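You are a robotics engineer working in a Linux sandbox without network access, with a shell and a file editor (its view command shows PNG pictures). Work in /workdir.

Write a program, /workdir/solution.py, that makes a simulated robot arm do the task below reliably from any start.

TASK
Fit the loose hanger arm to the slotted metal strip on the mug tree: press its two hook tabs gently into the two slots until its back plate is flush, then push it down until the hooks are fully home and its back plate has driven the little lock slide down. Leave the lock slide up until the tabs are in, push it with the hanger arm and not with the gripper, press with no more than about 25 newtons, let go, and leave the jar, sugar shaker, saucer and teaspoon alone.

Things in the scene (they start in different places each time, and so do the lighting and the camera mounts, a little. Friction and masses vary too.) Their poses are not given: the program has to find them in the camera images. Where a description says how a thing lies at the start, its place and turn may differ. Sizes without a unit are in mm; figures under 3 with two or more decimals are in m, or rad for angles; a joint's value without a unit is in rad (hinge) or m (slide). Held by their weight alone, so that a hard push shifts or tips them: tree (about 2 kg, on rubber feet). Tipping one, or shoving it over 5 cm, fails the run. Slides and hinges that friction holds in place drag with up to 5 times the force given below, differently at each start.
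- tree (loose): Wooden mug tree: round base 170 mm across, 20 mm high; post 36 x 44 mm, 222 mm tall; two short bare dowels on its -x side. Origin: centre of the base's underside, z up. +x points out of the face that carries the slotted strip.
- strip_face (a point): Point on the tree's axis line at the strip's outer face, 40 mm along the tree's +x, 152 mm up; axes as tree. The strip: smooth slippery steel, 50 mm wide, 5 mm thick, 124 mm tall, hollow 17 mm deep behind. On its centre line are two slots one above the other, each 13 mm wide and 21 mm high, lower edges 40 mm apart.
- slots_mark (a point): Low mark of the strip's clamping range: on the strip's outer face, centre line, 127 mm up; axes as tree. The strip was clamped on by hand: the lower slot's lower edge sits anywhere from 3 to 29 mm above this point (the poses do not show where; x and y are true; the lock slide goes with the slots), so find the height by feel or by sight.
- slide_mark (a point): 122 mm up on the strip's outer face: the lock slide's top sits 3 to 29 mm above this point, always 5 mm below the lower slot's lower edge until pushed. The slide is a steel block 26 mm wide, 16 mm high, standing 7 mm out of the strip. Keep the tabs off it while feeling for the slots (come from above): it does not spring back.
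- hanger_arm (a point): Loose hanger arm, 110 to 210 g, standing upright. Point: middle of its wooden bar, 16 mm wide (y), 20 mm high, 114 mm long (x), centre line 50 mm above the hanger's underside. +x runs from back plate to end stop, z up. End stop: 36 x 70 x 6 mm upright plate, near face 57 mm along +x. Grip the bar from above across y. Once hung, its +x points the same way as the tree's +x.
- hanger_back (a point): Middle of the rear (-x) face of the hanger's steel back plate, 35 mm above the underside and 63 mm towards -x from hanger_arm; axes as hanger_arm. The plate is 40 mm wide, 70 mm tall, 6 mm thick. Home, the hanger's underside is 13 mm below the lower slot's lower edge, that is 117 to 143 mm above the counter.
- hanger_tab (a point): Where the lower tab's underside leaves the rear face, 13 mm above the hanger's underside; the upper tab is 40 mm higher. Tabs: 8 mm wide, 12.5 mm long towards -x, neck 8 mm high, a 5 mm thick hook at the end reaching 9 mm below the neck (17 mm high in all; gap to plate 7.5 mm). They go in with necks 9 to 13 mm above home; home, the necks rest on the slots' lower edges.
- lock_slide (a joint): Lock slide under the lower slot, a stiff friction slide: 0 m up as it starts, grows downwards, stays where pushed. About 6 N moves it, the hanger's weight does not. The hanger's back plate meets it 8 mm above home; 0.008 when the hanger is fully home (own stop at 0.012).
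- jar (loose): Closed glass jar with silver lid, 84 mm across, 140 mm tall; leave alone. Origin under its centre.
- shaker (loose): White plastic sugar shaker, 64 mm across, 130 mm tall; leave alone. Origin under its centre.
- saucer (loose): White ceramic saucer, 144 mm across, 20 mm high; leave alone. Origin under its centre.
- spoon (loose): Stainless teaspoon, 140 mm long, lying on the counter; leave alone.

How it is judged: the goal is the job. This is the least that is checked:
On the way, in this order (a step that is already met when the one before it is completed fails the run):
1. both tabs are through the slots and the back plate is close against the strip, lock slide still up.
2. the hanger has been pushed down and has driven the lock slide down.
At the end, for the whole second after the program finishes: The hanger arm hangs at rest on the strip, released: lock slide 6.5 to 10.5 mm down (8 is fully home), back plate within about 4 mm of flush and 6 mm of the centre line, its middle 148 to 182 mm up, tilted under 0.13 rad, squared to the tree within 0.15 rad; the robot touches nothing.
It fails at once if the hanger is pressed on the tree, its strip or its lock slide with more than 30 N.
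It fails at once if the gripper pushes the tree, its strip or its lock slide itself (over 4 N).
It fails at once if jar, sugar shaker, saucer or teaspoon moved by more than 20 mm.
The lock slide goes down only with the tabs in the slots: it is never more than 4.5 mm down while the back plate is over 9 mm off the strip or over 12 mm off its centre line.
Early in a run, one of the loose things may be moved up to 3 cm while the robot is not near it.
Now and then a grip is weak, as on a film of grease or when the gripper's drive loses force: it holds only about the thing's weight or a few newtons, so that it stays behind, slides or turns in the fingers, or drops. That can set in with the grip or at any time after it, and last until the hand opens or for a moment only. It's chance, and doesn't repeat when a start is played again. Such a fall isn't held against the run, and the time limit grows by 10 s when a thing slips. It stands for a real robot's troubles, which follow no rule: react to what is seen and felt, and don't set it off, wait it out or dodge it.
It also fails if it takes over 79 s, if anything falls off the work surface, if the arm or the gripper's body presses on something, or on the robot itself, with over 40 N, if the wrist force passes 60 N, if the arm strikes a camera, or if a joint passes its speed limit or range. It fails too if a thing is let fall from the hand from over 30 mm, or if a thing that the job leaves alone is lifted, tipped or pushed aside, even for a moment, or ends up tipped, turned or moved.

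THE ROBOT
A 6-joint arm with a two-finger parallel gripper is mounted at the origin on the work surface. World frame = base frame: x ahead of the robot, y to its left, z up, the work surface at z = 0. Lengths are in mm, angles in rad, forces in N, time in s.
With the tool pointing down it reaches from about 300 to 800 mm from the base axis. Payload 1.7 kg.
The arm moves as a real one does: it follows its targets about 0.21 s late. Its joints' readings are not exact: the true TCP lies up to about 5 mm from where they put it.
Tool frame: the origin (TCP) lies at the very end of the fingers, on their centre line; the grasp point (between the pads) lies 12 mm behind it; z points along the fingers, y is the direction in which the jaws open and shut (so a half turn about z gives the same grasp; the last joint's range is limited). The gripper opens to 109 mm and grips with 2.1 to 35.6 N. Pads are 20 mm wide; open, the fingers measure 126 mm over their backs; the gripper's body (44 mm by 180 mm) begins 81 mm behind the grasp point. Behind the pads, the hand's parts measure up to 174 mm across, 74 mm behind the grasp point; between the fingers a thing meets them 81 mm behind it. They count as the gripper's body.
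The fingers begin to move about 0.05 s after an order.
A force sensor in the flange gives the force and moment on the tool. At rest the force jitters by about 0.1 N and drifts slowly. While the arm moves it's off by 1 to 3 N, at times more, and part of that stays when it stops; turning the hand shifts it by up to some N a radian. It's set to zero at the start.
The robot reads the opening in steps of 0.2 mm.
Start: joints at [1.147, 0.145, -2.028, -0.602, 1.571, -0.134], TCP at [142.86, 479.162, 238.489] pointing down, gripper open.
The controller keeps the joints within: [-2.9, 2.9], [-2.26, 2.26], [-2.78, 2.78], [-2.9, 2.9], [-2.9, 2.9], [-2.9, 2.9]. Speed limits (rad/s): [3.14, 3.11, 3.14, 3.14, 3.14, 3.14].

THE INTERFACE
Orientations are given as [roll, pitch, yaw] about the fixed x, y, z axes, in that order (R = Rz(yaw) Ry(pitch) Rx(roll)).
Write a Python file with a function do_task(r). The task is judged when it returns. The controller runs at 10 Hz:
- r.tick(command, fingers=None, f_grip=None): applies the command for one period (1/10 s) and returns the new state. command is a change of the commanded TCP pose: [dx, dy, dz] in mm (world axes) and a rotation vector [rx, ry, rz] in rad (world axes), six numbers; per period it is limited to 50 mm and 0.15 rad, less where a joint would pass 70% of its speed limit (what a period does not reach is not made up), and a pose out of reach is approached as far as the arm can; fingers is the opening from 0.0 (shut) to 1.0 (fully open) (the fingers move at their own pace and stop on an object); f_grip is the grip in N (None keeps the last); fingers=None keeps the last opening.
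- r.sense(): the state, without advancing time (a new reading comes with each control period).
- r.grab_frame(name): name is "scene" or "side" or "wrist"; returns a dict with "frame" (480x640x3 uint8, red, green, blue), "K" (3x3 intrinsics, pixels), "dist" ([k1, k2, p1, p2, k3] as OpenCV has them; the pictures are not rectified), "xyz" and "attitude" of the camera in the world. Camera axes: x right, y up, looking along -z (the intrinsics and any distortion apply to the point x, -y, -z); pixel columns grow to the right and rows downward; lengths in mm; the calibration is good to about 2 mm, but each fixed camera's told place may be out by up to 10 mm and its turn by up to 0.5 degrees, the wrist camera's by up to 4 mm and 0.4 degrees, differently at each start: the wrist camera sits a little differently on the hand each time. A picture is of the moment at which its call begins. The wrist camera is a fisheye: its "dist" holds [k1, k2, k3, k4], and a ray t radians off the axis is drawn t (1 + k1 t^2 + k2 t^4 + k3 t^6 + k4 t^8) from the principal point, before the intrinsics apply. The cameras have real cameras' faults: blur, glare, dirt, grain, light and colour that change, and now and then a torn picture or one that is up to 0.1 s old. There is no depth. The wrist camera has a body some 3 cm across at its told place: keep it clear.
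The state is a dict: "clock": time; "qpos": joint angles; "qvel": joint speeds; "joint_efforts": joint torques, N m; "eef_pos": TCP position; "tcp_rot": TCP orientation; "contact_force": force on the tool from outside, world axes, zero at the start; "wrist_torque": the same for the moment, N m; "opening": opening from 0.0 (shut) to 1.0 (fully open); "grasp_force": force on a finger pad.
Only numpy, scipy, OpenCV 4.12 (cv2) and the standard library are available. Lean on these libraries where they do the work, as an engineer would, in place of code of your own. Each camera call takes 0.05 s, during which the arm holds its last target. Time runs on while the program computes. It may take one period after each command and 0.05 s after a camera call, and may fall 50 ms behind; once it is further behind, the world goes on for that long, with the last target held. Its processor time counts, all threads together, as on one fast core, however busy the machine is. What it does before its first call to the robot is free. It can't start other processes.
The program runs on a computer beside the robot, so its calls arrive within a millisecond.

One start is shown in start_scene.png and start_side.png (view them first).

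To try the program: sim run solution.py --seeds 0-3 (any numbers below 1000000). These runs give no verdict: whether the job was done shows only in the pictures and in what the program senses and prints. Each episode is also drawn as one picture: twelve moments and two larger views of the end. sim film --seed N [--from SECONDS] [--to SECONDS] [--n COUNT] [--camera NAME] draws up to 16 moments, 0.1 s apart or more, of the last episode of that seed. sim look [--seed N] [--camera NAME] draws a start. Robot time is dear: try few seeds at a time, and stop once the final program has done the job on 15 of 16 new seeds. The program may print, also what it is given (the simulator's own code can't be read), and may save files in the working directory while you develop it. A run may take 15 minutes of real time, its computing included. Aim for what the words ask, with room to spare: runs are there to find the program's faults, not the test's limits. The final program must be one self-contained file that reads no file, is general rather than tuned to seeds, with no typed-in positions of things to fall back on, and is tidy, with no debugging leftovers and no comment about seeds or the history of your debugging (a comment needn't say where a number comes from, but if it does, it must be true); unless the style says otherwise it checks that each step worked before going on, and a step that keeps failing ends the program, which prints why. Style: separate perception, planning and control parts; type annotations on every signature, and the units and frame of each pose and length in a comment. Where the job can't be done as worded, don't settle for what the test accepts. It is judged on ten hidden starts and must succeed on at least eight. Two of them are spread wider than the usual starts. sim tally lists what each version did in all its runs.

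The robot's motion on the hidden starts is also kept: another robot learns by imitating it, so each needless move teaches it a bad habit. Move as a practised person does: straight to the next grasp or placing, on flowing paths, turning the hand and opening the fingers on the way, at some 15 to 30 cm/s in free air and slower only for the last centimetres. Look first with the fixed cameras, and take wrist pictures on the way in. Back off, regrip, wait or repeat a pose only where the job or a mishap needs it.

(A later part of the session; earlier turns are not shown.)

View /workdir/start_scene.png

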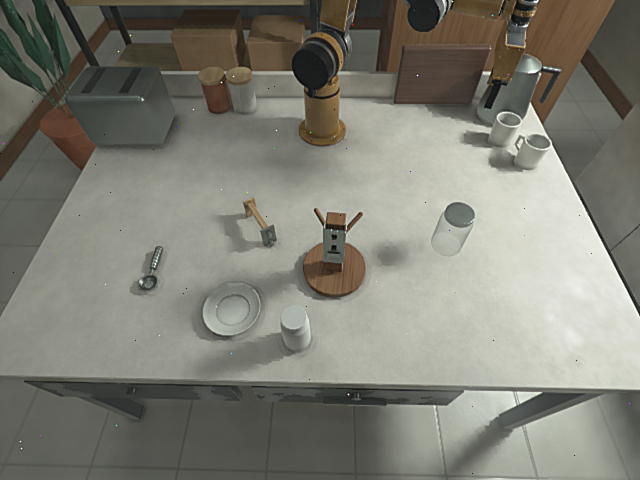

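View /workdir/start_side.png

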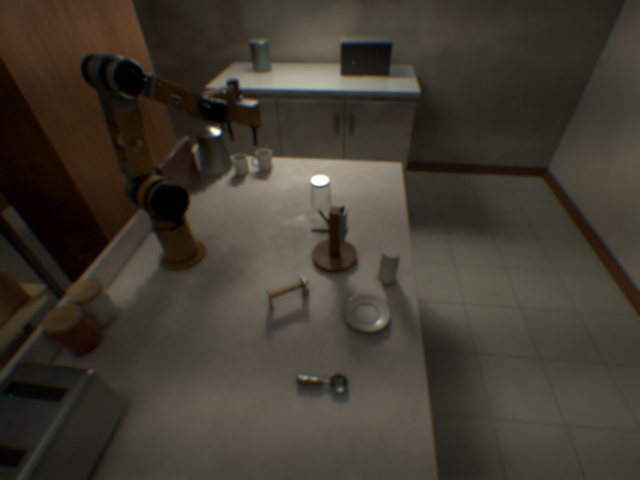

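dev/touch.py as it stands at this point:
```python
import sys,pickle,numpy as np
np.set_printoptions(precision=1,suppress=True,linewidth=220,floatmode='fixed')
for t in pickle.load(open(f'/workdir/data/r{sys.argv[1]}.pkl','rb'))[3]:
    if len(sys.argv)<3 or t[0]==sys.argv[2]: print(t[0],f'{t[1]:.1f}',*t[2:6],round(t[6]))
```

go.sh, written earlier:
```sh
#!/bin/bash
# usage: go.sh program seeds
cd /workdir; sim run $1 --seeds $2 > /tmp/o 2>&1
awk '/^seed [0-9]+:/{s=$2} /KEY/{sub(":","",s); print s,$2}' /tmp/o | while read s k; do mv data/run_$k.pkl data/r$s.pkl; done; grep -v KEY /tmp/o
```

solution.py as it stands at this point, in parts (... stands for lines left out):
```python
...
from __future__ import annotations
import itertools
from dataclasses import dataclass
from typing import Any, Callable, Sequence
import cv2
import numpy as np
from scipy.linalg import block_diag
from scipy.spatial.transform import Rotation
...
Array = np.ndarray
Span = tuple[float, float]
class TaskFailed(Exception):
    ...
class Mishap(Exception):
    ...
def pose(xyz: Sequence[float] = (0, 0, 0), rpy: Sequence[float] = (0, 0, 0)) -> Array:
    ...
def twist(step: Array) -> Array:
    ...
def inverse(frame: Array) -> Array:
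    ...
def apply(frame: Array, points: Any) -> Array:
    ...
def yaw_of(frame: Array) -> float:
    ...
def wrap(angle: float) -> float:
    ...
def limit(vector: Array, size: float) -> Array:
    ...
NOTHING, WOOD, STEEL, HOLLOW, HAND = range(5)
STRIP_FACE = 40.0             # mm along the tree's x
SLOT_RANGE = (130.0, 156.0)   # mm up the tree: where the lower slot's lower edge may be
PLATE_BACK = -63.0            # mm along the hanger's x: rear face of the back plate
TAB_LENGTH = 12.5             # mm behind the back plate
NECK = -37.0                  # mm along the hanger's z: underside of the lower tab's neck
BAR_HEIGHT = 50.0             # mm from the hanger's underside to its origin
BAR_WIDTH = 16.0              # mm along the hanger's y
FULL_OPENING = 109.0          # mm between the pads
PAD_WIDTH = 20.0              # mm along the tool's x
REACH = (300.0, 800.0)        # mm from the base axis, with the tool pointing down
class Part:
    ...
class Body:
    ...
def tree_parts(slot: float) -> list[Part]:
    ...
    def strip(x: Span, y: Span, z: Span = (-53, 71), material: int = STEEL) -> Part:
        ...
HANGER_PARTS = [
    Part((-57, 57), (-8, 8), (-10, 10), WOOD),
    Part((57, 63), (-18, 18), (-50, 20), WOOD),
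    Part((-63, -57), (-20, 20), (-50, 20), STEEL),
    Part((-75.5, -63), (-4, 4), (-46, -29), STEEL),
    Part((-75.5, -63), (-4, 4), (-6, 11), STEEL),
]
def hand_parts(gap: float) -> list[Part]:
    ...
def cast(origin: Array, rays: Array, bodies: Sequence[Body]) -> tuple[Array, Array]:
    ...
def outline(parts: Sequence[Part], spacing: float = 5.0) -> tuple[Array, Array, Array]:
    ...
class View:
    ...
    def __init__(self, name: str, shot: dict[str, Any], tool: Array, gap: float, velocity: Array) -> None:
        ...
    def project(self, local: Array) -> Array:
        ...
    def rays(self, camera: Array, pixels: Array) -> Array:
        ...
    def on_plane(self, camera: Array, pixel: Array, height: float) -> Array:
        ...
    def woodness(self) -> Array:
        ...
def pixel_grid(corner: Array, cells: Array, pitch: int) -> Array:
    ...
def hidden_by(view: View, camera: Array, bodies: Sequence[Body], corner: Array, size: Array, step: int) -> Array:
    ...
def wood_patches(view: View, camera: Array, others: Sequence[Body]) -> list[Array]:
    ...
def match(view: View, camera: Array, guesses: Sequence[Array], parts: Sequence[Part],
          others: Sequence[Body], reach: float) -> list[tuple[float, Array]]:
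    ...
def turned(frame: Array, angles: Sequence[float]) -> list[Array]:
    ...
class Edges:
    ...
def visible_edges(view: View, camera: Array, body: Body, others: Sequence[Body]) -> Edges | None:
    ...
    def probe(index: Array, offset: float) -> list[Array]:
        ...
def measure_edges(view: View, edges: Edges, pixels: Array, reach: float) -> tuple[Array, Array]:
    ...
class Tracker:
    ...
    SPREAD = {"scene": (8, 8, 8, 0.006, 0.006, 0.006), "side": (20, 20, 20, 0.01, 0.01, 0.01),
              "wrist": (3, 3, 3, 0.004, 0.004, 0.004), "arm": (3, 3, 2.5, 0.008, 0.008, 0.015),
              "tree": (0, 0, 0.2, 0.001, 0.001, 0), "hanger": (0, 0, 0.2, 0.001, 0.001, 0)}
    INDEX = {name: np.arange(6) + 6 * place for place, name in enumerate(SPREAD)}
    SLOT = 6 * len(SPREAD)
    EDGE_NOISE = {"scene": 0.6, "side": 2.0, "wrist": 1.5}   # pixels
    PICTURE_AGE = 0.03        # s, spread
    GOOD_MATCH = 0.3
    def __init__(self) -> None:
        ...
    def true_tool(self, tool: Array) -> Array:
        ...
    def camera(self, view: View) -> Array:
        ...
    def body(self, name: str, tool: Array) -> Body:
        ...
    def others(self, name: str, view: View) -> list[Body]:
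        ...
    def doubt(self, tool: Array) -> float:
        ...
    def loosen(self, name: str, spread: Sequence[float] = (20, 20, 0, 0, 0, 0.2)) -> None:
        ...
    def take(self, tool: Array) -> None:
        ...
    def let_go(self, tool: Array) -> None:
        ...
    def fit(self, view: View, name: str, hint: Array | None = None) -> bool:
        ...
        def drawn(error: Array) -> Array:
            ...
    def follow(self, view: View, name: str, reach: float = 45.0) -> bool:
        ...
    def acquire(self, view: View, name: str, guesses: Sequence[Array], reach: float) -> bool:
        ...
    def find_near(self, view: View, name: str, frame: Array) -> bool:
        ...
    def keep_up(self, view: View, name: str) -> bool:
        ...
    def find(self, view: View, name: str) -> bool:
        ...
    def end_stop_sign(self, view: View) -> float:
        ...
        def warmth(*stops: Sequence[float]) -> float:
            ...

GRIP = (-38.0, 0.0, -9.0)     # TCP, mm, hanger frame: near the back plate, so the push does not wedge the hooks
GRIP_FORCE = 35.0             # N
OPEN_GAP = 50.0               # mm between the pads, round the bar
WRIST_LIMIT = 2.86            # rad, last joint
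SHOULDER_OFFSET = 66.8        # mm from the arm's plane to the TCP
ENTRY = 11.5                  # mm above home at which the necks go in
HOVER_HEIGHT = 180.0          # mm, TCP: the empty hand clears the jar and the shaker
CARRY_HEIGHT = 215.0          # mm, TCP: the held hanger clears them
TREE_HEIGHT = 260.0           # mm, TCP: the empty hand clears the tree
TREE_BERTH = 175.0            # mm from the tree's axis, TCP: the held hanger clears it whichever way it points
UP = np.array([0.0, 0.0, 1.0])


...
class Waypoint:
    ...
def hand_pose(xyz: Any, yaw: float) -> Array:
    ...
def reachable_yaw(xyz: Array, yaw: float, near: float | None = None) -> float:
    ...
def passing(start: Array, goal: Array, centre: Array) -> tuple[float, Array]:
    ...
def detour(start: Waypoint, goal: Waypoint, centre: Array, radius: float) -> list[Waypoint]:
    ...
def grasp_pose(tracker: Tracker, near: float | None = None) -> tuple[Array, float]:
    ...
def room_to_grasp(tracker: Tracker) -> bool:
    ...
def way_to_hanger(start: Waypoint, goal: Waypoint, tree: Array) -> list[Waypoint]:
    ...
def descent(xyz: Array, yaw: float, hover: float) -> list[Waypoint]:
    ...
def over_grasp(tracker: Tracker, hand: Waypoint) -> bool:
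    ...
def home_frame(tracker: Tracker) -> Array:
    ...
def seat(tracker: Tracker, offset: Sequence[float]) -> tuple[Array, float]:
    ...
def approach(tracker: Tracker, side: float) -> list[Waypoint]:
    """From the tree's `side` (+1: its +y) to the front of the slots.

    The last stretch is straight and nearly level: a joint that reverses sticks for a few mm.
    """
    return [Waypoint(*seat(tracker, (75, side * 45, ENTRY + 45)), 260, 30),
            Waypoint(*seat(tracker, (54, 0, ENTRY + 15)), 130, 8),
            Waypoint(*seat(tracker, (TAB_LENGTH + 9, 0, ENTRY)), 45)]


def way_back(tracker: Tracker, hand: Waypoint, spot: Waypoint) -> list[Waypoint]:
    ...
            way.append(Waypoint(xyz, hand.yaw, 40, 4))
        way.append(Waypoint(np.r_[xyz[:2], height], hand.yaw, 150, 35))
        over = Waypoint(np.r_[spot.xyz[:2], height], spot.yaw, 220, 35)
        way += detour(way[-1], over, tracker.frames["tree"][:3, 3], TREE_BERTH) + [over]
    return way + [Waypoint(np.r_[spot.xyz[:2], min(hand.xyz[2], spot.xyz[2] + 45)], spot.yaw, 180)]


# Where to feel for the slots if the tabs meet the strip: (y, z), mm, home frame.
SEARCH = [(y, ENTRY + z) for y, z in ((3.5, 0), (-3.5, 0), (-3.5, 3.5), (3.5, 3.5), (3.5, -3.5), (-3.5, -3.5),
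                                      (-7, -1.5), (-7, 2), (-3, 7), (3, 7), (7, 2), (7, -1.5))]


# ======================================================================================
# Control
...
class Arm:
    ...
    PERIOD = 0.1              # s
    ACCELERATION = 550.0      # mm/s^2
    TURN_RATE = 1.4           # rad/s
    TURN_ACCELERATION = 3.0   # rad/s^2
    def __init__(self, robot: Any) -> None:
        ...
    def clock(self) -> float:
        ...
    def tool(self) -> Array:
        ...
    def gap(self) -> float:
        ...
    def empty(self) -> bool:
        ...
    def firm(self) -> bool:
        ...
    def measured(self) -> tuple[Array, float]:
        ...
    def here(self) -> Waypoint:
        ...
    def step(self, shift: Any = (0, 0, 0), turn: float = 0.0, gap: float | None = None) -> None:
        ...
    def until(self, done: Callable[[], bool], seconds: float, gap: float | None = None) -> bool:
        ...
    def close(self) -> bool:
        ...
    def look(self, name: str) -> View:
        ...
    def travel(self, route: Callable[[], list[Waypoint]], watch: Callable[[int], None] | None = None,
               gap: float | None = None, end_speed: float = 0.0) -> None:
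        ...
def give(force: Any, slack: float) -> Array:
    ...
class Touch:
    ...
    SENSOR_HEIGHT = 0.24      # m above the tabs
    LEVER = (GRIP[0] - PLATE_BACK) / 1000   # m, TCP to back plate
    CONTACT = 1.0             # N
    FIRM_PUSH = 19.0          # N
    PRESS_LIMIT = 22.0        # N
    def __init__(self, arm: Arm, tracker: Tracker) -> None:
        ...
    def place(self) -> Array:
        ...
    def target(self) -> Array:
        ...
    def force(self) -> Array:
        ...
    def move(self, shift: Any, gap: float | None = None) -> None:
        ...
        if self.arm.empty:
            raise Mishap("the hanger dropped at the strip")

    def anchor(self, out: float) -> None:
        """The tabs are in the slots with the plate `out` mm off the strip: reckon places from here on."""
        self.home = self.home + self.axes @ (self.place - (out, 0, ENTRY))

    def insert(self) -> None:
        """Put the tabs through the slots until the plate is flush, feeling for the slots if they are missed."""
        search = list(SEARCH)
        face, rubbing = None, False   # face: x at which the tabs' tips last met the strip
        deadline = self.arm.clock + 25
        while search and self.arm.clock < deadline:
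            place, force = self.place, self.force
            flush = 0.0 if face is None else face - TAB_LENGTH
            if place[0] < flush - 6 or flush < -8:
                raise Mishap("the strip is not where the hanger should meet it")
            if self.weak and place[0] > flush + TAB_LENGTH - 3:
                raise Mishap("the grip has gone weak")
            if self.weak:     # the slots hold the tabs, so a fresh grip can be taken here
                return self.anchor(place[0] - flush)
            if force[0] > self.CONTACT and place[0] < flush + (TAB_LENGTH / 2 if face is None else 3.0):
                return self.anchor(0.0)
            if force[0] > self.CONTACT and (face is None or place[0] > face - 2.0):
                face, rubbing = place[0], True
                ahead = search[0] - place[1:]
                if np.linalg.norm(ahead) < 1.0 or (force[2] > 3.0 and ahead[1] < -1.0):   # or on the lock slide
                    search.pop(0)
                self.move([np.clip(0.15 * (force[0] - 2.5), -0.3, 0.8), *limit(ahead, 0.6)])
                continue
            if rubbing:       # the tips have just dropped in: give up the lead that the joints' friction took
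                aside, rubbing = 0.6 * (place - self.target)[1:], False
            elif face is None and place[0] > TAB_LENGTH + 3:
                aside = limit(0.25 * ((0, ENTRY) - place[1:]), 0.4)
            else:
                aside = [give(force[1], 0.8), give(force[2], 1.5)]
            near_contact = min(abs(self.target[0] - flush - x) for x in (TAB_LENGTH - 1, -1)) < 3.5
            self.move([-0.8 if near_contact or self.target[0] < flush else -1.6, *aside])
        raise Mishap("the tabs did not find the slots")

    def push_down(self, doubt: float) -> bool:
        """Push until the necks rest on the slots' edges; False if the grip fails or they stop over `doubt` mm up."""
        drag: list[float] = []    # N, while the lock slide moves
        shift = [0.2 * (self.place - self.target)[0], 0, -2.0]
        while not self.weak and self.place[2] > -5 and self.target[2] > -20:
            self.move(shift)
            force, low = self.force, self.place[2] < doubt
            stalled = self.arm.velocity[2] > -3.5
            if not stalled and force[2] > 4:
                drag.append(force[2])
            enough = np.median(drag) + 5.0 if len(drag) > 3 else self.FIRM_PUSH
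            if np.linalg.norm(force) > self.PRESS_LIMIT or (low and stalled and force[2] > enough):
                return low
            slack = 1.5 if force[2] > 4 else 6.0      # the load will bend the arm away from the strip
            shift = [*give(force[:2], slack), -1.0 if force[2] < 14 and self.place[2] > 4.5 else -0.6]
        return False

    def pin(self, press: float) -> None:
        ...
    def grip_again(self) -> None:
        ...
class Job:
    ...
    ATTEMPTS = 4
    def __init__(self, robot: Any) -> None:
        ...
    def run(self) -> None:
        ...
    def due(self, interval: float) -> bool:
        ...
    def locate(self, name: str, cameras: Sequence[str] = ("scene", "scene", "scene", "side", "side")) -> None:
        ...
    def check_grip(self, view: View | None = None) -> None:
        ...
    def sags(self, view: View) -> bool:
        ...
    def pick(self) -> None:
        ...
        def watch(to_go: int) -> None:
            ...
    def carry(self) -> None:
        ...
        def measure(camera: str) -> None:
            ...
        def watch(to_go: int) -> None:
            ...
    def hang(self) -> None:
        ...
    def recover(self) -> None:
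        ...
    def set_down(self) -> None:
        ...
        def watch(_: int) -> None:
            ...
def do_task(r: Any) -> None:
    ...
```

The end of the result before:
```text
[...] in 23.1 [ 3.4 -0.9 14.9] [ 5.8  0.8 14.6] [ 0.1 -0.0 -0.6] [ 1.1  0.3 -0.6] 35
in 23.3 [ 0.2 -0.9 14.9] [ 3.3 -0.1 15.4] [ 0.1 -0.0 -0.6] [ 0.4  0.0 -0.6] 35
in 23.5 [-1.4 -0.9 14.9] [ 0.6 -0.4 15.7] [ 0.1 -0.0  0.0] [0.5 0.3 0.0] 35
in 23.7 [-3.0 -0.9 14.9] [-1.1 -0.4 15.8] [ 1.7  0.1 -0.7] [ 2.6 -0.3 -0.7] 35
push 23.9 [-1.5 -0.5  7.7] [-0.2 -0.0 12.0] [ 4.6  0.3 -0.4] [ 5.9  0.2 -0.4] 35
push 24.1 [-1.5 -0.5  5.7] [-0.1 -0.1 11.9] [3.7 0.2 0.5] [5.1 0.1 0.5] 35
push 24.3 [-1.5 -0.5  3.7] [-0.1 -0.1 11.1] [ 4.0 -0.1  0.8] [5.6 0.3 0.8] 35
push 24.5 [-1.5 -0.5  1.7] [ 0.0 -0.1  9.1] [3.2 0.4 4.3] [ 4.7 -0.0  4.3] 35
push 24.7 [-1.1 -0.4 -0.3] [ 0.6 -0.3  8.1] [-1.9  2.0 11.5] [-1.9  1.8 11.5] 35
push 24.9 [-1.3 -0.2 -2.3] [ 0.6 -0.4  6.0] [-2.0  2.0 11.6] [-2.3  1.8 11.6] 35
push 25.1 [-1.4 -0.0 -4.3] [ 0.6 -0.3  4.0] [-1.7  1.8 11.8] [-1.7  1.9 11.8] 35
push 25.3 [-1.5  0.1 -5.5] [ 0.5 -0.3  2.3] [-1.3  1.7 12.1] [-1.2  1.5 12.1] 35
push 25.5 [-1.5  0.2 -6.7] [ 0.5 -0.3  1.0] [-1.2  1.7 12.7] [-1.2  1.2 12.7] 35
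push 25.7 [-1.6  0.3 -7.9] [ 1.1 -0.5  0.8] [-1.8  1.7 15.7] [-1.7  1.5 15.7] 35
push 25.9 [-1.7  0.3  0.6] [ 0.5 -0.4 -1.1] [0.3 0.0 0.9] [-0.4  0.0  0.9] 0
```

```bash
cd /workdir; python3 - <<'E'
s=open('solution.py').read()
def rep(a,b):
    global s
    assert s.count(a)==1,(s.count(a),a)
    s=s.replace(a,b)
a=s.index('    def insert(self)'); b=s.index('    def push_down(')
s=s[:a]+'''    def probe(self, aim: Array) -> None:
        """Advance, lined up on `aim` (y, z), until something is met or the grip falters."""
        while self.force[0] < self.CONTACT and not self.weak:
            place, force, lead = self.place, self.force, self.target[0]
            if min(place[0], lead + 4) < -6:
                raise Mishap("the strip is not where the hanger should meet it")
            if place[0] > TAB_LENGTH + 2:
                aside = limit(0.25 * (aim - place[1:]), 0.4)
            else:
                aside = [give(force[1], 0.8), give(force[2], 1.5)]
            contact_near = abs(lead - TAB_LENGTH + 1) < 3.5 or lead < 2.5
            self.move([-0.8 if contact_near else -1.6, *aside])

    def back_off(self, aside: Array) -> None:
        """Take the tabs' tips off the strip, and shift by `aside` (y, z)."""
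        met = self.place[0]
        self.move([met + 2 - self.target[0], 0, 0])
        self.move([3, *aside])
        self.arm.until(lambda: self.place[0] > met + 2.5, 0.8)

    def insert(self) -> None:
        """Put the tabs through the slots until the plate is flush, probing for the slots if they are missed."""
        for index, aim in enumerate(SEARCH):
            if index:
                self.back_off(aim - SEARCH[index - 1])
            self.probe(aim)
            out = self.place[0]
            if self.weak and out < TAB_LENGTH - 3:     # the slots hold the tabs, so a fresh grip can be taken here
                return self.anchor(out)
            if self.weak:
                raise Mishap("the grip has gone weak")
            if out < TAB_LENGTH / 2:
                return self.anchor(0.0)
        raise Mishap("the tabs did not find the slots")

'''+s[b:]
a=s.index('# Where to feel for the slots if'); b=s.index('\n\n# =====',a)
s=s[:a]+'''# Where to try the tabs, in turn: (y, z), mm, home frame. They have 5 mm of play in y and 4 mm in z.
SEARCH = np.array([(0, 0), (3.5, 0), (-3.5, 0), (0, 3), (0, -3), (3.5, -3), (3.5, 3), (-3.5, 3), (-3.5, -3),
                   (-7, 0), (-2, 6), (2, 6), (7, 0), (2, -6), (-2, -6)]) + (0, ENTRY)
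'''+s[b:]
open('solution.py','w').write(s)
E
echo "[0,0,-4.5]" > dev/off.json; dev/go.sh dev/h_off.py 13; python3 dev/touch.py 13 in
```

```text
seed 13: ran (21.1 s, 0.05 s of it while the program computed)
  peaks (forces smoothed over 0.04 s; joint_speed as a share of its limit): {'wrist_N': 16.56, 'joint_speed': 0.24}
  printed:
    offset [0, 0, -4.5]
    insert 8.3-16.6s flush [ 0.   0.  11.5] max |F| on the way [ 6.5  0.7 10.7]
    push ends 18.7s at [ 1.8 -0.8  1. ] F [-1.5  2.8 17.5] slide met at z 9.7 drag 12.4
    The hanger arm is home.
    end stop 0.65 0.66 0.66 0.67 0.73 0.69 0.71 0.70 0.71
    tree shift [ 16.2 -21.4] fits 26 of 26 doubt 1.5
seed 13 drawn, picture: /workdir/pics/film_45_13.png
1 run
in 8.3 [19.9 -0.1 11.1] [22.4  0.5 12.8] [0.1 0.0 0.1] [0.2 1.2 0.1] 35
in 8.4 [18.3 -0.3 10.8] [21.4  0.4 12.4] [ 0.1 -0.0  0.1] [0.3 0.8 0.1] 35
in 8.5 [16.7 -0.4 10.6] [20.0  0.3 11.9] [ 0.0 -0.0 -0.1] [ 0.2  0.7 -0.1] 35
in 8.6 [15.1 -0.5 10.5] [18.5  0.2 11.6] [ 0.1 -0.0  0.1] [0.4 0.7 0.1] 35
in 8.7 [13.5 -0.5 10.5] [16.9  0.1 11.5] [ 0.1 -0.0  0.2] [ 0.6 -0.0  0.2] 35
in 8.8 [12.7 -0.5 10.5] [15.3 -0.0 11.4] [ 0.0  0.0 -0.1] [-0.1  0.3 -0.1] 35
in 8.9 [11.9 -0.5 10.5] [14.0 -0.1 11.4] [ 0.1 -0.0  0.3] [-0.1  0.2  0.3] 35
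in 9.0 [11.1 -0.5 10.5] [13.0 -0.1 11.4] [0.1 0.0 0.3] [0.3 0.6 0.3] 35
in 9.1 [10.3 -0.5 10.5] [12.5 -0.1 11.6] [ 3.0  0.1 -0.8] [ 3.6  0.3 -0.8] 35
in 9.2 [14.5 -0.5 10.5] [12.2 -0.1 12.1] [ 5.1 -0.0 -1.6] [ 5.8  0.4 -1.6] 35
in 9.3 [17.5  3.0 10.5] [12.2 -0.1 12.2] [ 5.3 -0.0 -1.4] [ 6.4  0.4 -1.4] 35
in 9.6 [15.9  3.3 10.3] [16.6  1.4 12.7] [0.2 0.0 0.6] [-0.0  0.4  0.6] 35
in 9.7 [14.3  3.6 10.1] [16.7  2.4 12.0] [0.1 0.0 0.5] [0.3 0.1 0.5] 35
in 9.8 [13.5  3.9  9.9] [16.8  2.9 12.0] [0.2 0.0 0.9] [0.1 0.1 0.9] 35
in 9.9 [12.7  4.1  9.8] [15.4  3.5 10.3] [0.1 0.0 0.5] [0.3 0.4 0.5] 35
in 10.0 [11.9  4.1 10.1] [13.9  4.0  9.1] [ 0.6 -0.5  3.7] [ 0.6 -0.3  3.7] 35
in 10.1 [11.1  4.1 10.6] [12.6  4.5  9.3] [ 2.1 -0.7  1.5] [ 2.0 -0.3  1.5] 35
in 10.2 [14.6  4.1 10.6] [12.3  4.7 10.3] [ 5.3  0.0 -1.5] [ 5.9  0.7 -1.5] 35
in 10.3 [17.6 -2.9 10.6] [12.3  4.7 10.6] [ 5.3  0.1 -0.5] [ 6.0  0.6 -0.5] 35
in 10.6 [16.0 -3.3 10.5] [17.4 -0.0 12.2] [0.2 0.0 0.1] [ 0.3 -0.1  0.1] 35
in 10.7 [14.4 -3.7 10.4] [17.1 -1.4 11.6] [0.1 0.0 0.5] [0.1 0.9 0.5] 35
in 10.8 [13.6 -4.1 10.3] [16.8 -2.5 11.6] [ 0.1  0.0 -0.5] [-0.1  0.9 -0.5] 35
in 10.9 [12.8 -4.3 10.3] [15.9 -3.3 10.9] [ 0.2 -0.0  0.1] [0.3 0.9 0.1] 35
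in 11.0 [12.0 -4.4 10.5] [14.0 -3.5  9.1] [0.8 0.1 4.2] [0.9 0.9 4.2] 35
in 11.1 [11.2 -4.4 11.0] [12.6 -3.5  9.4] [ 2.5 -0.1 -0.2] [ 2.3  0.6 -0.2] 35
in 11.2 [14.6 -4.4 11.0] [12.5 -3.7 10.7] [ 4.7  0.1 -1.4] [ 5.6  0.7 -1.4] 35
in 11.3 [17.6 -0.9 14.0] [12.5 -3.7 11.1] [ 4.2  0.1 -0.4] [ 4.4  0.7 -0.4] 35
in 11.6 [16.0 -0.5 14.0] [16.9 -2.4 16.4] [ 0.2  0.0 -0.2] [-0.3  0.4 -0.2] 35
in 11.7 [14.4 -0.2 13.7] [17.1 -1.5 16.4] [ 0.1  0.0 -0.3] [-0.2 -0.2 -0.3] 35
in 11.8 [13.6  0.1 13.4] [17.2 -1.0 16.3] [ 0.2 -0.0  0.1] [-0.3 -0.2  0.1] 35
in 11.9 [12.8  0.3 13.0] [15.6 -0.3 14.4] [ 0.1  0.0 -0.1] [ 0.4  0.2 -0.1] 35
in 12.0 [12.0  0.3 13.1] [13.2  0.6 11.6] [-0.0 -0.0 -0.9] [ 0.5  0.3 -0.9] 35
in 12.1 [11.2  0.3 13.1] [12.6  0.8 11.7] [ 2.2 -0.0 -0.7] [ 2.4  0.1 -0.7] 35
in 12.2 [14.6  0.3 13.1] [12.4  0.9 13.1] [ 3.5  0.0 -0.5] [ 3.6  0.7 -0.5] 35
in 12.3 [17.6  0.3  7.1] [12.4  0.9 13.5] [ 2.6 -0.4 -0.0] [ 2.5 -0.2 -0.0] 35
in 12.7 [16.0  0.1  6.9] [17.5  0.8  9.1] [-1.1  0.4  4.8] [-1.0  0.7  4.8] 35
in 12.8 [14.4 -0.1  6.8] [17.7  0.7  9.2] [-0.8  0.2  3.5] [-0.9  0.7  3.5] 35
in 12.9 [13.6 -0.3  6.6] [17.9  0.6  9.3] [ 0.4 -0.0  3.9] [0.4 0.3 3.9] 35
in 13.0 [12.8 -0.4  6.4] [17.8  0.7  9.0] [ 2.1 -0.2 10.6] [ 2.4  0.4 10.6] 35
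in 13.1 [19.8 -0.4  6.4] [17.5  0.8  9.0] [ 2.1 -0.4 10.7] [ 2.1 -0.2 10.7] 35
in 13.2 [22.8  3.1  6.4] [17.7  0.7  9.1] [-1.5  0.3  6.4] [-1.9  0.4  6.4] 35
in 13.5 [21.2  3.3  6.7] [21.9  3.1  6.3] [0.1 0.0 0.2] [-0.4  0.2  0.2] 35
in 13.6 [19.6  3.4  7.1] [22.0  3.3  6.4] [0.1 0.1 0.2] [-0.5  0.2  0.2] 35
in 13.7 [18.0  3.4  7.5] [22.0  3.3  6.4] [0.1 0.0 0.4] [-0.2  0.2  0.4] 35
in 13.8 [16.4  3.4  7.9] [20.9  3.7  6.6] [ 0.2 -0.0  0.3] [0.1 0.1 0.3] 35
in 13.9 [14.8  3.4  8.3] [18.8  4.5  7.3] [ 6.1 -0.7 -1.1] [ 6.2 -0.3 -1.1] 35
in 14.0 [20.8  3.4  8.3] [17.6  4.9  8.8] [ 6.5  0.1 -1.3] [ 6.3  0.5 -1.3] 35
in 14.1 [23.8  3.4 14.3] [17.5  4.8  9.2] [-0.4  0.1  2.0] [-0.9  0.2  2.0] 35
in 14.4 [22.2  3.4 14.1] [23.2  3.1 15.8] [ 0.2 -0.0 -0.1] [-0.0  0.7 -0.1] 35
in 14.5 [20.6  3.5 13.8] [23.1  3.4 15.4] [ 0.2  0.0 -0.3] [ 0.1  1.0 -0.3] 35
in 14.6 [19.0  3.5 13.5] [23.1  3.5 15.3] [ 0.2 -0.0 -0.7] [ 0.6  0.7 -0.7] 35
in 14.7 [17.4  3.5 13.3] [21.2  4.1 13.1] [ 0.2 -0.0 -0.3] [ 0.3  0.2 -0.3] 35
in 14.8 [15.8  3.4 13.7] [18.4  5.0 10.8] [-0.0  0.0 -0.4] [ 0.1  0.1 -0.4] 35
in 14.9 [14.2  3.2 14.0] [17.3  5.4 12.1] [ 0.1 -0.0 -0.2] [-0.2  0.3 -0.2] 35
in 15.0 [13.4  3.0 14.4] [16.2  5.7 13.7] [ 0.1  0.1 -0.3] [ 0.4  0.8 -0.3] 35
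in 15.1 [12.6  2.6 14.5] [15.0  5.3 14.6] [0.1 0.0 0.2] [-0.3  0.2  0.2] 35
in 15.2 [11.8  2.2 14.5] [13.9  4.4 15.1] [ 0.1  0.0 -0.8] [-0.1  0.4 -0.8] 35
in 15.3 [11.0  2.2 14.5] [12.9  3.6 15.1] [ 0.2 -0.0  0.2] [0.5 1.0 0.2] 35
in 15.4 [10.2  2.2 14.5] [12.0  3.0 15.1] [0.1 0.0 0.0] [0.3 1.1 0.0] 35
in 15.5 [ 9.4  2.2 14.5] [11.2  2.8 15.2] [ 0.1  0.0 -0.1] [ 0.2  0.9 -0.1] 35
in 15.6 [ 8.6  2.2 14.5] [10.4  2.8 15.2] [ 0.1 -0.0 -0.2] [ 0.2  0.4 -0.2] 35
in 15.7 [ 7.8  2.2 14.5] [ 9.6  2.7 15.3] [ 0.1 -0.0 -0.1] [ 0.4  0.5 -0.1] 35
in 15.8 [ 6.2  2.2 14.5] [ 8.8  2.7 15.3] [ 0.1  0.0 -0.1] [ 0.7  0.6 -0.1] 35
in 15.9 [ 4.6  2.2 14.5] [ 7.7  2.7 15.3] [0.1 0.0 0.1] [0.6 0.6 0.1] 35
in 16.0 [ 3.0  2.2 14.5] [ 6.3  2.7 15.2] [ 0.1  0.0 -0.2] [ 0.0  0.7 -0.2] 35
in 16.1 [ 1.4  2.2 14.5] [ 4.7  2.7 15.3] [ 0.2 -0.0  0.1] [0.8 0.4 0.1] 35
in 16.2 [ 0.6  2.2 14.5] [ 3.2  2.7 15.3] [ 0.0  0.0 -0.6] [ 0.4  0.3 -0.6] 35
in 16.3 [-0.2  2.2 14.5] [ 1.9  2.6 15.4] [ 0.1 -0.0 -0.3] [ 0.1  0.5 -0.3] 35
in 16.4 [-1.0  2.2 14.5] [ 0.9  2.6 15.4] [0.1 0.0 0.0] [0.3 0.5 0.0] 35
in 16.5 [-1.8  2.2 14.5] [ 0.0  2.7 15.3] [0.1 0.0 0.2] [0.6 0.7 0.2] 35
in 16.6 [-2.6  2.2 14.5] [-0.8  2.7 15.3] [ 1.1  0.0 -0.0] [ 1.3  0.5 -0.0] 35
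```

```bash
cd /workdir; python3 - <<'E'
s=open('solution.py').read()
def rep(a,b):
    global s
    assert s.count(a)==1,(s.count(a),a)
    s=s.replace(a,b)
rep('''        """Take the tabs' tips off the strip, and shift by `aside` (y, z)."""
        met = self.place[0]
        self.move([met + 2 - self.target[0], 0, 0])
        self.move([3, *aside])
        self.arm.until(lambda: self.place[0] > met + 2.5, 0.8)
''','''        """Draw the tabs' tips back beyond the lock slide, then shift by `aside` (y, z)."""
        for share in (0.5, 1.0):
            self.move([share * (STAND_OFF + 3 - self.target[0]), 0, 0])
        self.arm.until(lambda: self.place[0] > STAND_OFF - 3, 0.8)
        self.move([0, *aside])
''')
rep("(TAB_LENGTH + 9, 0, ENTRY)","(STAND_OFF, 0, ENTRY)")
rep("HOVER_HEIGHT = 180.0 ","STAND_OFF = TAB_LENGTH + 9    # mm from the strip to the plate: the tabs are just clear of the lock slide\nHOVER_HEIGHT = 180.0 ")
rep('''            if place[0] > TAB_LENGTH + 2:
''','''            if place[0] > TAB_LENGTH + 2 and force[2] < 2.5:
''')
open('solution.py','w').write(s)
E
echo "[0,0,-4.5]" > dev/off.json; dev/go.sh dev/h_off.py 14; python3 dev/touch.py 14 in;  echo "[0,4.5,0]" > dev/off.json; dev/go.sh dev/h_off.py 15
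```

```text
seed 14: ran (19.66 s, 0.06 s of it while the program computed)
  peaks (forces smoothed over 0.04 s; joint_speed as a share of its limit): {'wrist_N': 17.61, 'joint_speed': 0.32}
  printed:
    offset [0, 0, -4.5]
    insert 8.2-15.1s flush [ 0.   0.  11.5] max |F| on the way [5.4 0.4 2. ]
    push ends 17.3s at [ 0.8 -0.3  0.9] F [-2.6  2.4 19.3] slide met at z 9.2 drag 13.2
    The hanger arm is home.
    end stop 0.63 0.61 0.61 0.60 0.60 0.61 0.60 0.63 0.64
    tree shift [-14.3   4.1] fits 25 of 25 doubt 1.5
seed 14 drawn, picture: /workdir/pics/film_46_14.png
1 run
in 8.2 [19.9 -0.1 11.1] [22.8  0.4 12.9] [0.1 0.1 0.4] [0.6 0.2 0.4] 35
in 8.3 [18.3 -0.2 10.8] [21.7  0.3 12.5] [0.1 0.0 0.1] [0.1 0.1 0.1] 35
in 8.4 [16.7 -0.3 10.5] [20.3  0.3 12.0] [0.2 0.0 0.6] [0.0 0.2 0.6] 35
in 8.5 [15.1 -0.3 10.4] [18.7  0.2 11.6] [0.1 0.0 0.4] [-0.4  0.1  0.4] 35
in 8.6 [13.5 -0.4 10.4] [17.1  0.1 11.5] [ 0.0 -0.0 -0.1] [ 0.3 -0.4 -0.1] 35
in 8.7 [12.7 -0.4 10.4] [15.5  0.0 11.4] [0.1 0.0 0.2] [ 0.1 -0.3  0.2] 35
in 8.8 [11.9 -0.4 10.4] [14.2 -0.1 11.3] [0.1 0.0 0.7] [-0.0 -0.3  0.7] 35
in 8.9 [11.1 -0.4 10.4] [13.2 -0.1 11.3] [0.1 0.0 0.2] [-0.1 -0.2  0.2] 35
in 9.0 [10.3 -0.4 10.4] [12.7 -0.1 11.5] [ 3.2 -0.1 -0.9] [ 3.5 -0.0 -0.9] 35
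in 9.1 [17.4 -0.4 10.4] [12.5  0.1 11.9] [ 4.8 -0.3 -1.3] [ 5.3 -0.0 -1.3] 35
in 9.2 [24.5 -0.4 10.4] [12.8 -0.3 12.4] [ 0.4  0.3 -0.9] [ 0.5  0.3 -0.9] 35
in 9.5 [24.5  3.1 10.4] [23.1 -1.0 11.6] [0.1 0.1 0.0] [ 0.0 -0.6  0.0] 35
in 9.6 [22.9  3.5 10.4] [24.1  0.5 11.3] [0.1 0.0 0.2] [-0.5 -0.1  0.2] 35
in 9.7 [21.3  3.9 10.4] [24.8  1.8 11.2] [0.3 0.0 0.6] [-0.0 -0.6  0.6] 35
in 9.8 [19.7  4.3 10.5] [23.3  3.2  9.3] [ 0.1 -0.0  0.1] [-0.9 -0.3  0.1] 35
in 9.9 [18.1  4.3 10.9] [21.0  5.0  8.2] [-0.1  0.0 -0.8] [-0.1 -0.5 -0.8] 35
in 10.0 [16.5  4.2 11.3] [20.2  5.6  9.9] [ 0.1 -0.0 -0.4] [-0.5 -0.4 -0.4] 35
in 10.1 [14.9  3.8 11.5] [19.4  6.3 11.3] [ 0.0 -0.0 -0.3] [ 0.2 -0.3 -0.3] 35
in 10.2 [14.1  3.4 11.5] [18.0  6.3 11.9] [ 0.1  0.0 -0.2] [ 0.1 -0.2 -0.2] 35
in 10.3 [13.3  3.0 11.5] [16.3  5.4 12.2] [0.1 0.0 0.0] [-0.0 -0.2  0.0] 35
in 10.4 [12.5  2.7 11.3] [14.9  4.4 12.3] [ 0.1 -0.0 -0.3] [-0.3 -0.1 -0.3] 35
in 10.5 [11.7  2.4 11.1] [13.9  3.7 12.2] [ 0.0 -0.0 -0.3] [-0.4  0.2 -0.3] 35
in 10.6 [10.9  2.4 11.1] [13.0  3.2 12.1] [0.1 0.0 0.3] [-0.2 -0.1  0.3] 35
in 10.7 [10.1  2.4 11.1] [12.6  3.1 12.3] [ 3.7  0.3 -1.0] [ 4.1  0.2 -1.0] 35
in 10.8 [17.3  2.4 11.1] [12.3  3.1 12.5] [ 5.4 -0.1 -2.0] [ 6.0  0.1 -2.0] 35
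in 10.9 [24.5  2.4 11.1] [12.7  2.7 13.1] [ 1.2  0.4 -1.2] [ 1.6  0.8 -1.2] 35
in 11.2 [24.5 -4.6 11.1] [22.9  1.5 12.4] [0.2 0.1 0.1] [-1.0 -0.1  0.1] 35
in 11.3 [22.9 -5.0 11.1] [24.4  0.5 12.3] [ 0.1 -0.1 -0.0] [-0.5 -0.3 -0.0] 35
in 11.4 [21.3 -5.3 11.0] [25.3 -0.7 12.3] [0.3 0.0 0.5] [-0.2 -0.3  0.5] 35
in 11.5 [19.7 -5.7 10.9] [24.2 -2.5 12.1] [ 0.1 -0.0  0.2] [-0.4  0.0  0.2] 35
in 11.6 [18.1 -6.0 10.7] [23.0 -4.4 12.0] [0.1 0.0 0.1] [-0.3 -0.1  0.1] 35
in 11.7 [16.5 -5.8 10.6] [20.8 -5.2 10.3] [ 0.2 -0.0  0.4] [0.2 0.2 0.4] 35
in 11.8 [14.9 -5.4 10.8] [18.1 -4.8  8.5] [0.5 0.2 2.0] [ 0.5 -0.2  2.0] 35
in 11.9 [14.1 -5.3 11.2] [16.4 -4.9  9.4] [ 0.0 -0.0 -0.5] [ 0.3  0.2 -0.5] 35
in 12.0 [13.3 -5.1 11.5] [15.3 -4.9 10.7] [ 0.0 -0.1 -0.5] [ 0.3 -0.0 -0.5] 35
in 12.1 [12.5 -4.7 11.7] [14.4 -4.8 11.7] [ 0.0 -0.0 -0.5] [ 0.0 -0.2 -0.5] 35
in 12.2 [11.7 -4.7 11.7] [13.6 -4.6 12.1] [ 0.1 -0.0 -0.2] [-0.1  0.2 -0.2] 35
in 12.3 [10.9 -4.7 11.7] [12.9 -4.4 12.4] [ 1.0 -0.1 -0.5] [ 1.2  0.0 -0.5] 35
in 12.4 [17.7 -4.7 11.7] [12.8 -4.2 12.8] [ 3.0 -0.0 -0.9] [ 3.5 -0.1 -0.9] 35
in 12.5 [24.5 -4.7 11.7] [13.1 -4.6 13.4] [-0.5  0.0 -1.1] [-0.8 -0.1 -1.1] 35
in 12.8 [24.5 -1.2 14.7] [23.2 -5.1 13.0] [0.1 0.0 0.0] [0.4 0.0 0.0] 35
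in 12.9 [22.9 -0.8 14.8] [23.9 -3.6 12.6] [0.1 0.1 0.1] [0.6 0.1 0.1] 35
in 13.0 [21.3 -0.5 15.0] [24.4 -2.2 12.5] [ 0.1  0.1 -0.2] [-0.5 -0.0 -0.2] 35
in 13.1 [19.7 -0.2 15.3] [24.2 -1.7 14.6] [ 0.1 -0.1 -0.6] [-0.5 -0.1 -0.6] 35
in 13.2 [18.1  0.2 15.3] [22.2 -0.2 15.3] [0.1 0.0 0.1] [ 0.4 -0.0  0.1] 35
in 13.3 [16.5  0.3 15.1] [20.1  1.4 15.1] [ 0.1 -0.0  0.1] [ 0.0 -0.2  0.1] 35
in 13.4 [14.9 -0.1 14.9] [18.9  2.4 15.2] [ 0.1 -0.0 -0.1] [-0.1 -0.4 -0.1] 35
in 13.5 [14.1 -0.4 14.8] [17.7  2.5 15.5] [ 0.1  0.0 -0.1] [-0.1 -0.8 -0.1] 35
in 13.6 [13.3 -0.8 14.7] [16.2  1.6 15.6] [ 0.0 -0.0 -0.6] [-0.2 -0.6 -0.6] 35
in 13.7 [12.5 -1.2 14.5] [14.9  0.6 15.5] [ 0.1 -0.0 -0.0] [-0.1 -0.1 -0.0] 35
in 13.8 [11.7 -1.3 14.2] [13.8 -0.1 15.4] [0.1 0.0 0.0] [-0.2 -0.2  0.0] 35
in 13.9 [10.9 -1.3 14.2] [12.9 -0.6 15.2] [ 0.1 -0.0  0.0] [-0.2 -0.5  0.0] 35
in 14.0 [10.1 -1.3 14.2] [12.1 -0.8 15.0] [0.1 0.0 0.1] [ 0.3 -0.1  0.1] 35
in 14.1 [ 9.3 -1.3 14.2] [11.2 -0.9 15.0] [ 0.1  0.0 -0.0] [ 0.6  0.1 -0.0] 35
in 14.2 [ 8.5 -1.3 14.2] [10.5 -0.9 15.1] [ 0.1 -0.0 -0.0] [ 0.4 -0.4 -0.0] 35
in 14.3 [ 7.7 -1.3 14.2] [ 9.7 -0.9 15.1] [ 0.1 -0.0 -0.1] [ 0.4  0.2 -0.1] 35
in 14.4 [ 6.1 -1.3 14.2] [ 8.9 -1.0 15.1] [ 0.0 -0.0 -0.2] [ 0.4 -0.0 -0.2] 35
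in 14.5 [ 4.5 -1.3 14.2] [ 7.8 -0.9 15.0] [ 0.1 -0.0 -0.2] [-0.0 -0.1 -0.2] 35
in 14.6 [ 2.9 -1.3 14.2] [ 6.4 -1.0 15.0] [ 0.0 -0.0 -0.9] [-0.3 -0.2 -0.9] 35
in 14.7 [ 1.3 -1.3 14.2] [ 4.9 -1.0 15.1] [ 0.1  0.0 -0.2] [ 0.2 -0.6 -0.2] 35
in 14.8 [ 0.5 -1.3 14.2] [ 3.3 -1.0 15.1] [ 0.1 -0.0 -0.0] [-0.1 -0.6 -0.0] 35
in 14.9 [-0.3 -1.3 14.2] [ 2.0 -1.0 15.2] [ 0.1 -0.0 -0.2] [ 0.2 -0.4 -0.2] 35
in 15.0 [-1.1 -1.3 14.2] [ 1.0 -1.0 15.2] [0.1 0.0 0.1] [-0.5 -0.2  0.1] 35
in 15.1 [-1.9 -1.3 14.2] [ 0.3 -0.9 15.2] [ 2.3 -0.0 -0.5] [ 2.3 -0.9 -0.5] 35
seed 15: ran (18.46 s, 0.06 s of it while the program computed)
  peaks (forces smoothed over 0.04 s; joint_speed as a share of its limit): {'wrist_N': 16.42, 'joint_speed': 0.34}
  printed:
    offset [0, 4.5, 0]
    insert 9.0-14.0s flush [ 0.   0.  11.5] max |F| on the way [4.7 0.6 1.8]
    push ends 16.1s at [0.5 0.9 0. ] F [-1.4 -2.  17.7] slide met at z 8.2 drag 12.1
    The hanger arm is home.
    end stop 0.78 0.76 0.66 0.75 0.83 0.73 0.69 0.72 0.70
    tree shift [ 1.2 -0.5] fits 24 of 25 doubt 1.6
seed 15 drawn, picture: /workdir/pics/film_47_15.png
1 run
```

```bash
cd /workdir; cat > dev/first.py <<'E'
"""First look only: prints where things are and how far the wrist falls short."""
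import sys; sys.path.insert(0,'/workdir'); sys.dont_write_bytecode=True
import solution as S, numpy as np
np.set_printoptions(precision=0,suppress=True)
def do_task(r):
    j=S.Job(r); t=j.tracker
    try: j.locate('tree'); j.locate('hanger')
    except S.TaskFailed as e: print('FAIL',e); return
    xyz,yaw=S.grasp_pose(t); T=t.frames['tree']; H=t.frames['hanger']
    way=S.way_to_hanger(j.arm.here(),S.descent(xyz,yaw,180)[0],T[:3,3])
    print(f"t={j.arm.clock:.2f} tree",T[:2,3],round(np.degrees(S.yaw_of(T))),'slot',round(t.slot),'hanger',H[:2,3],round(np.degrees(S.yaw_of(H))),'rel',S.apply(S.inverse(T),H[:3,3])[:2],f'short {S.wrap(S.yaw_of(H)-yaw):.2f}','room',S.room_to_grasp(t),'way',len(way))
E
sim run dev/first.py --seeds 16-55 2>&1 | awk '/^seed [0-9]+:/{s=$2} /t=|FAIL|Error/{print s,$0}'
```

```text
16:     t=0.16 tree [ 565. -130.] -8 slot 151 hanger [679. 217.] 30 rel [ 64. 360.] short 0.00 room True way 0
17:     t=0.10 tree [624. 133.] -7 slot 130 hanger [ 520. -124.] -36 rel [ -70. -268.] short 0.00 room True way 0
18:     t=0.16 tree [ 611. -195.] -22 slot 134 hanger [531. 260.] -24 rel [-247.  390.] short 0.00 room True way 0
19:     t=0.15 tree [ 480. -100.] -23 slot 153 hanger [447. 112.] 111 rel [-113.  182.] short 0.00 room True way 0
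20:     t=0.10 tree [ 528. -157.] 0 slot 141 hanger [507. 107.] 64 rel [-22. 264.] short 0.00 room True way 0
21:     t=0.15 tree [472.  77.] -22 slot 147 hanger [ 603. -149.] -2 rel [ 207. -160.] short 0.00 room True way 1
22:     t=0.15 tree [ 509. -188.] 7 slot 143 hanger [424. 108.] -82 rel [-49. 304.] short 0.00 room True way 0
23:     t=0.15 tree [498.  94.] -20 slot 141 hanger [ 653. -110.] 118 rel [ 216. -138.] short 0.00 room True way 1
24:     t=0.10 tree [ 561. -196.] 0 slot 150 hanger [495.  15.] -178 rel [-65. 212.] short -0.16 room True way 0
25:     t=0.10 tree [539.  73.] -7 slot 137 hanger [ 527. -236.] -74 rel [  27. -308.] short 0.00 room True way 0
26:     t=0.16 tree [540. 209.] 10 slot 134 hanger [ 547. -276.] 16 rel [ -81. -479.] short 0.00 room True way 0
27:     t=0.15 tree [ 608. -198.] -10 slot 154 hanger [529. 204.] -171 rel [-147.  383.] short 0.19 room True way 0
28:     t=0.16 tree [470. 102.] -24 slot 150 hanger [608. -37.] -111 rel [183. -70.] short 0.00 room True way 1
29:     t=0.15 tree [409. 117.] -13 slot 136 hanger [ 502. -198.] 77 rel [ 159. -287.] short 0.00 room True way 1
30:     t=0.10 tree [421. 130.] 4 slot 145 hanger [ 550. -239.] 19 rel [ 101. -378.] short 0.00 room True way 1
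31:     t=0.15 tree [ 525. -124.] -2 slot 138 hanger [557. 103.] -41 rel [ 21. 228.] short 0.00 room True way 0
32:     t=0.15 tree [594. -82.] -9 slot 141 hanger [488. 179.] -150 rel [-147.  240.] short -0.00 room True way 0
33:     t=0.15 tree [ 415. -202.] -14 slot 142 hanger [465. 208.] 1 rel [-48. 410.] short 0.00 room True way 0
34:     t=0.15 tree [417. 149.] 8 slot 155 hanger [522. -94.] 15 rel [  69. -255.] short 0.00 room True way 1
35:     t=0.16 tree [ 425. -314.] 23 slot 154 hanger [587.  70.] 105 rel [297. 291.] short 0.00 room True way 0
36:     t=0.16 tree [367. 230.] -6 slot 133 hanger [ 625. -183.] 59 rel [ 300. -383.] short 0.00 room True way 1
37:     t=0.16 tree [ 426. -201.] 9 slot 132 hanger [633. 111.] 160 rel [254. 275.] short 0.00 room True way 0
38:     t=0.10 tree [565. 102.] 7 slot 143 hanger [ 513. -310.] -83 rel [-101. -403.] short 0.00 room True way 0
39:     t=0.16 tree [ 575. -247.] -11 slot 147 hanger [582.  96.] -113 rel [-56. 338.] short 0.00 room True way 0
40:     t=0.15 tree [ 445. -177.] -23 slot 148 hanger [572. 105.] -74 rel [  4. 309.] short 0.00 room True way 0
41:     t=0.16 tree [416. 186.] 16 slot 146 hanger [ 476. -102.] -172 rel [ -21. -293.] short -0.00 room True way 1
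42:     t=0.16 tree [539. 225.] 9 slot 142 hanger [ 606. -193.] -105 rel [   4. -423.] short 0.00 room True way 0
43:     t=0.16 tree [513.   4.] 17 slot 142 hanger [ 564. -314.] -40 rel [ -44. -320.] short 0.00 room True way 1
44:     t=0.15 tree [518. 117.] 23 slot 146 hanger [ 479. -214.] 156 rel [-166. -288.] short -0.17 room True way 0
45:     t=0.16 tree [536. 152.] 15 slot 147 hanger [ 607. -206.] 76 rel [ -25. -364.] short 0.00 room True way 0
46:     t=0.15 tree [559. 126.] 6 slot 149 hanger [ 474. -193.] -120 rel [-116. -309.] short 0.00 room True way 0
47:     t=0.16 tree [601. 281.] -21 slot 135 hanger [ 588. -215.] -10 rel [ 163. -468.] short 0.00 room True way 0
48:     t=0.16 tree [580. 243.] 9 slot 135 hanger [ 462. -152.] -80 rel [-180. -371.] short 0.00 room True way 0
49:     t=0.10 tree [406. 216.] 6 slot 133 hanger [ 441. -163.] -131 rel [  -8. -381.] short 0.00 room True way 1
50:     t=0.16 tree [552.  69.] 24 slot 137 hanger [ 440. -117.] 77 rel [-178. -125.] short 0.00 room True way 1
51:     t=0.16 tree [ 585. -310.] -14 slot 143 hanger [530. 145.] 67 rel [-166.  427.] short 0.00 room True way 0
52:     t=0.15 tree [532. -97.] -26 slot 154 hanger [508. 119.] -73 rel [-116.  184.] short 0.00 room True way 0
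53:     t=0.15 tree [ 420. -162.] 22 slot 150 hanger [529. 236.] -164 rel [249. 330.] short 0.25 room True way 0
54:     t=0.10 tree [ 512. -268.] 4 slot 154 hanger [481. 176.] 79 rel [ -2. 444.] short 0.00 room True way 0
55:     t=0.15 tree [ 413. -117.] -14 slot 142 hanger [477. 237.] -45 rel [-25. 359.] short 0.00 room True way 0
```

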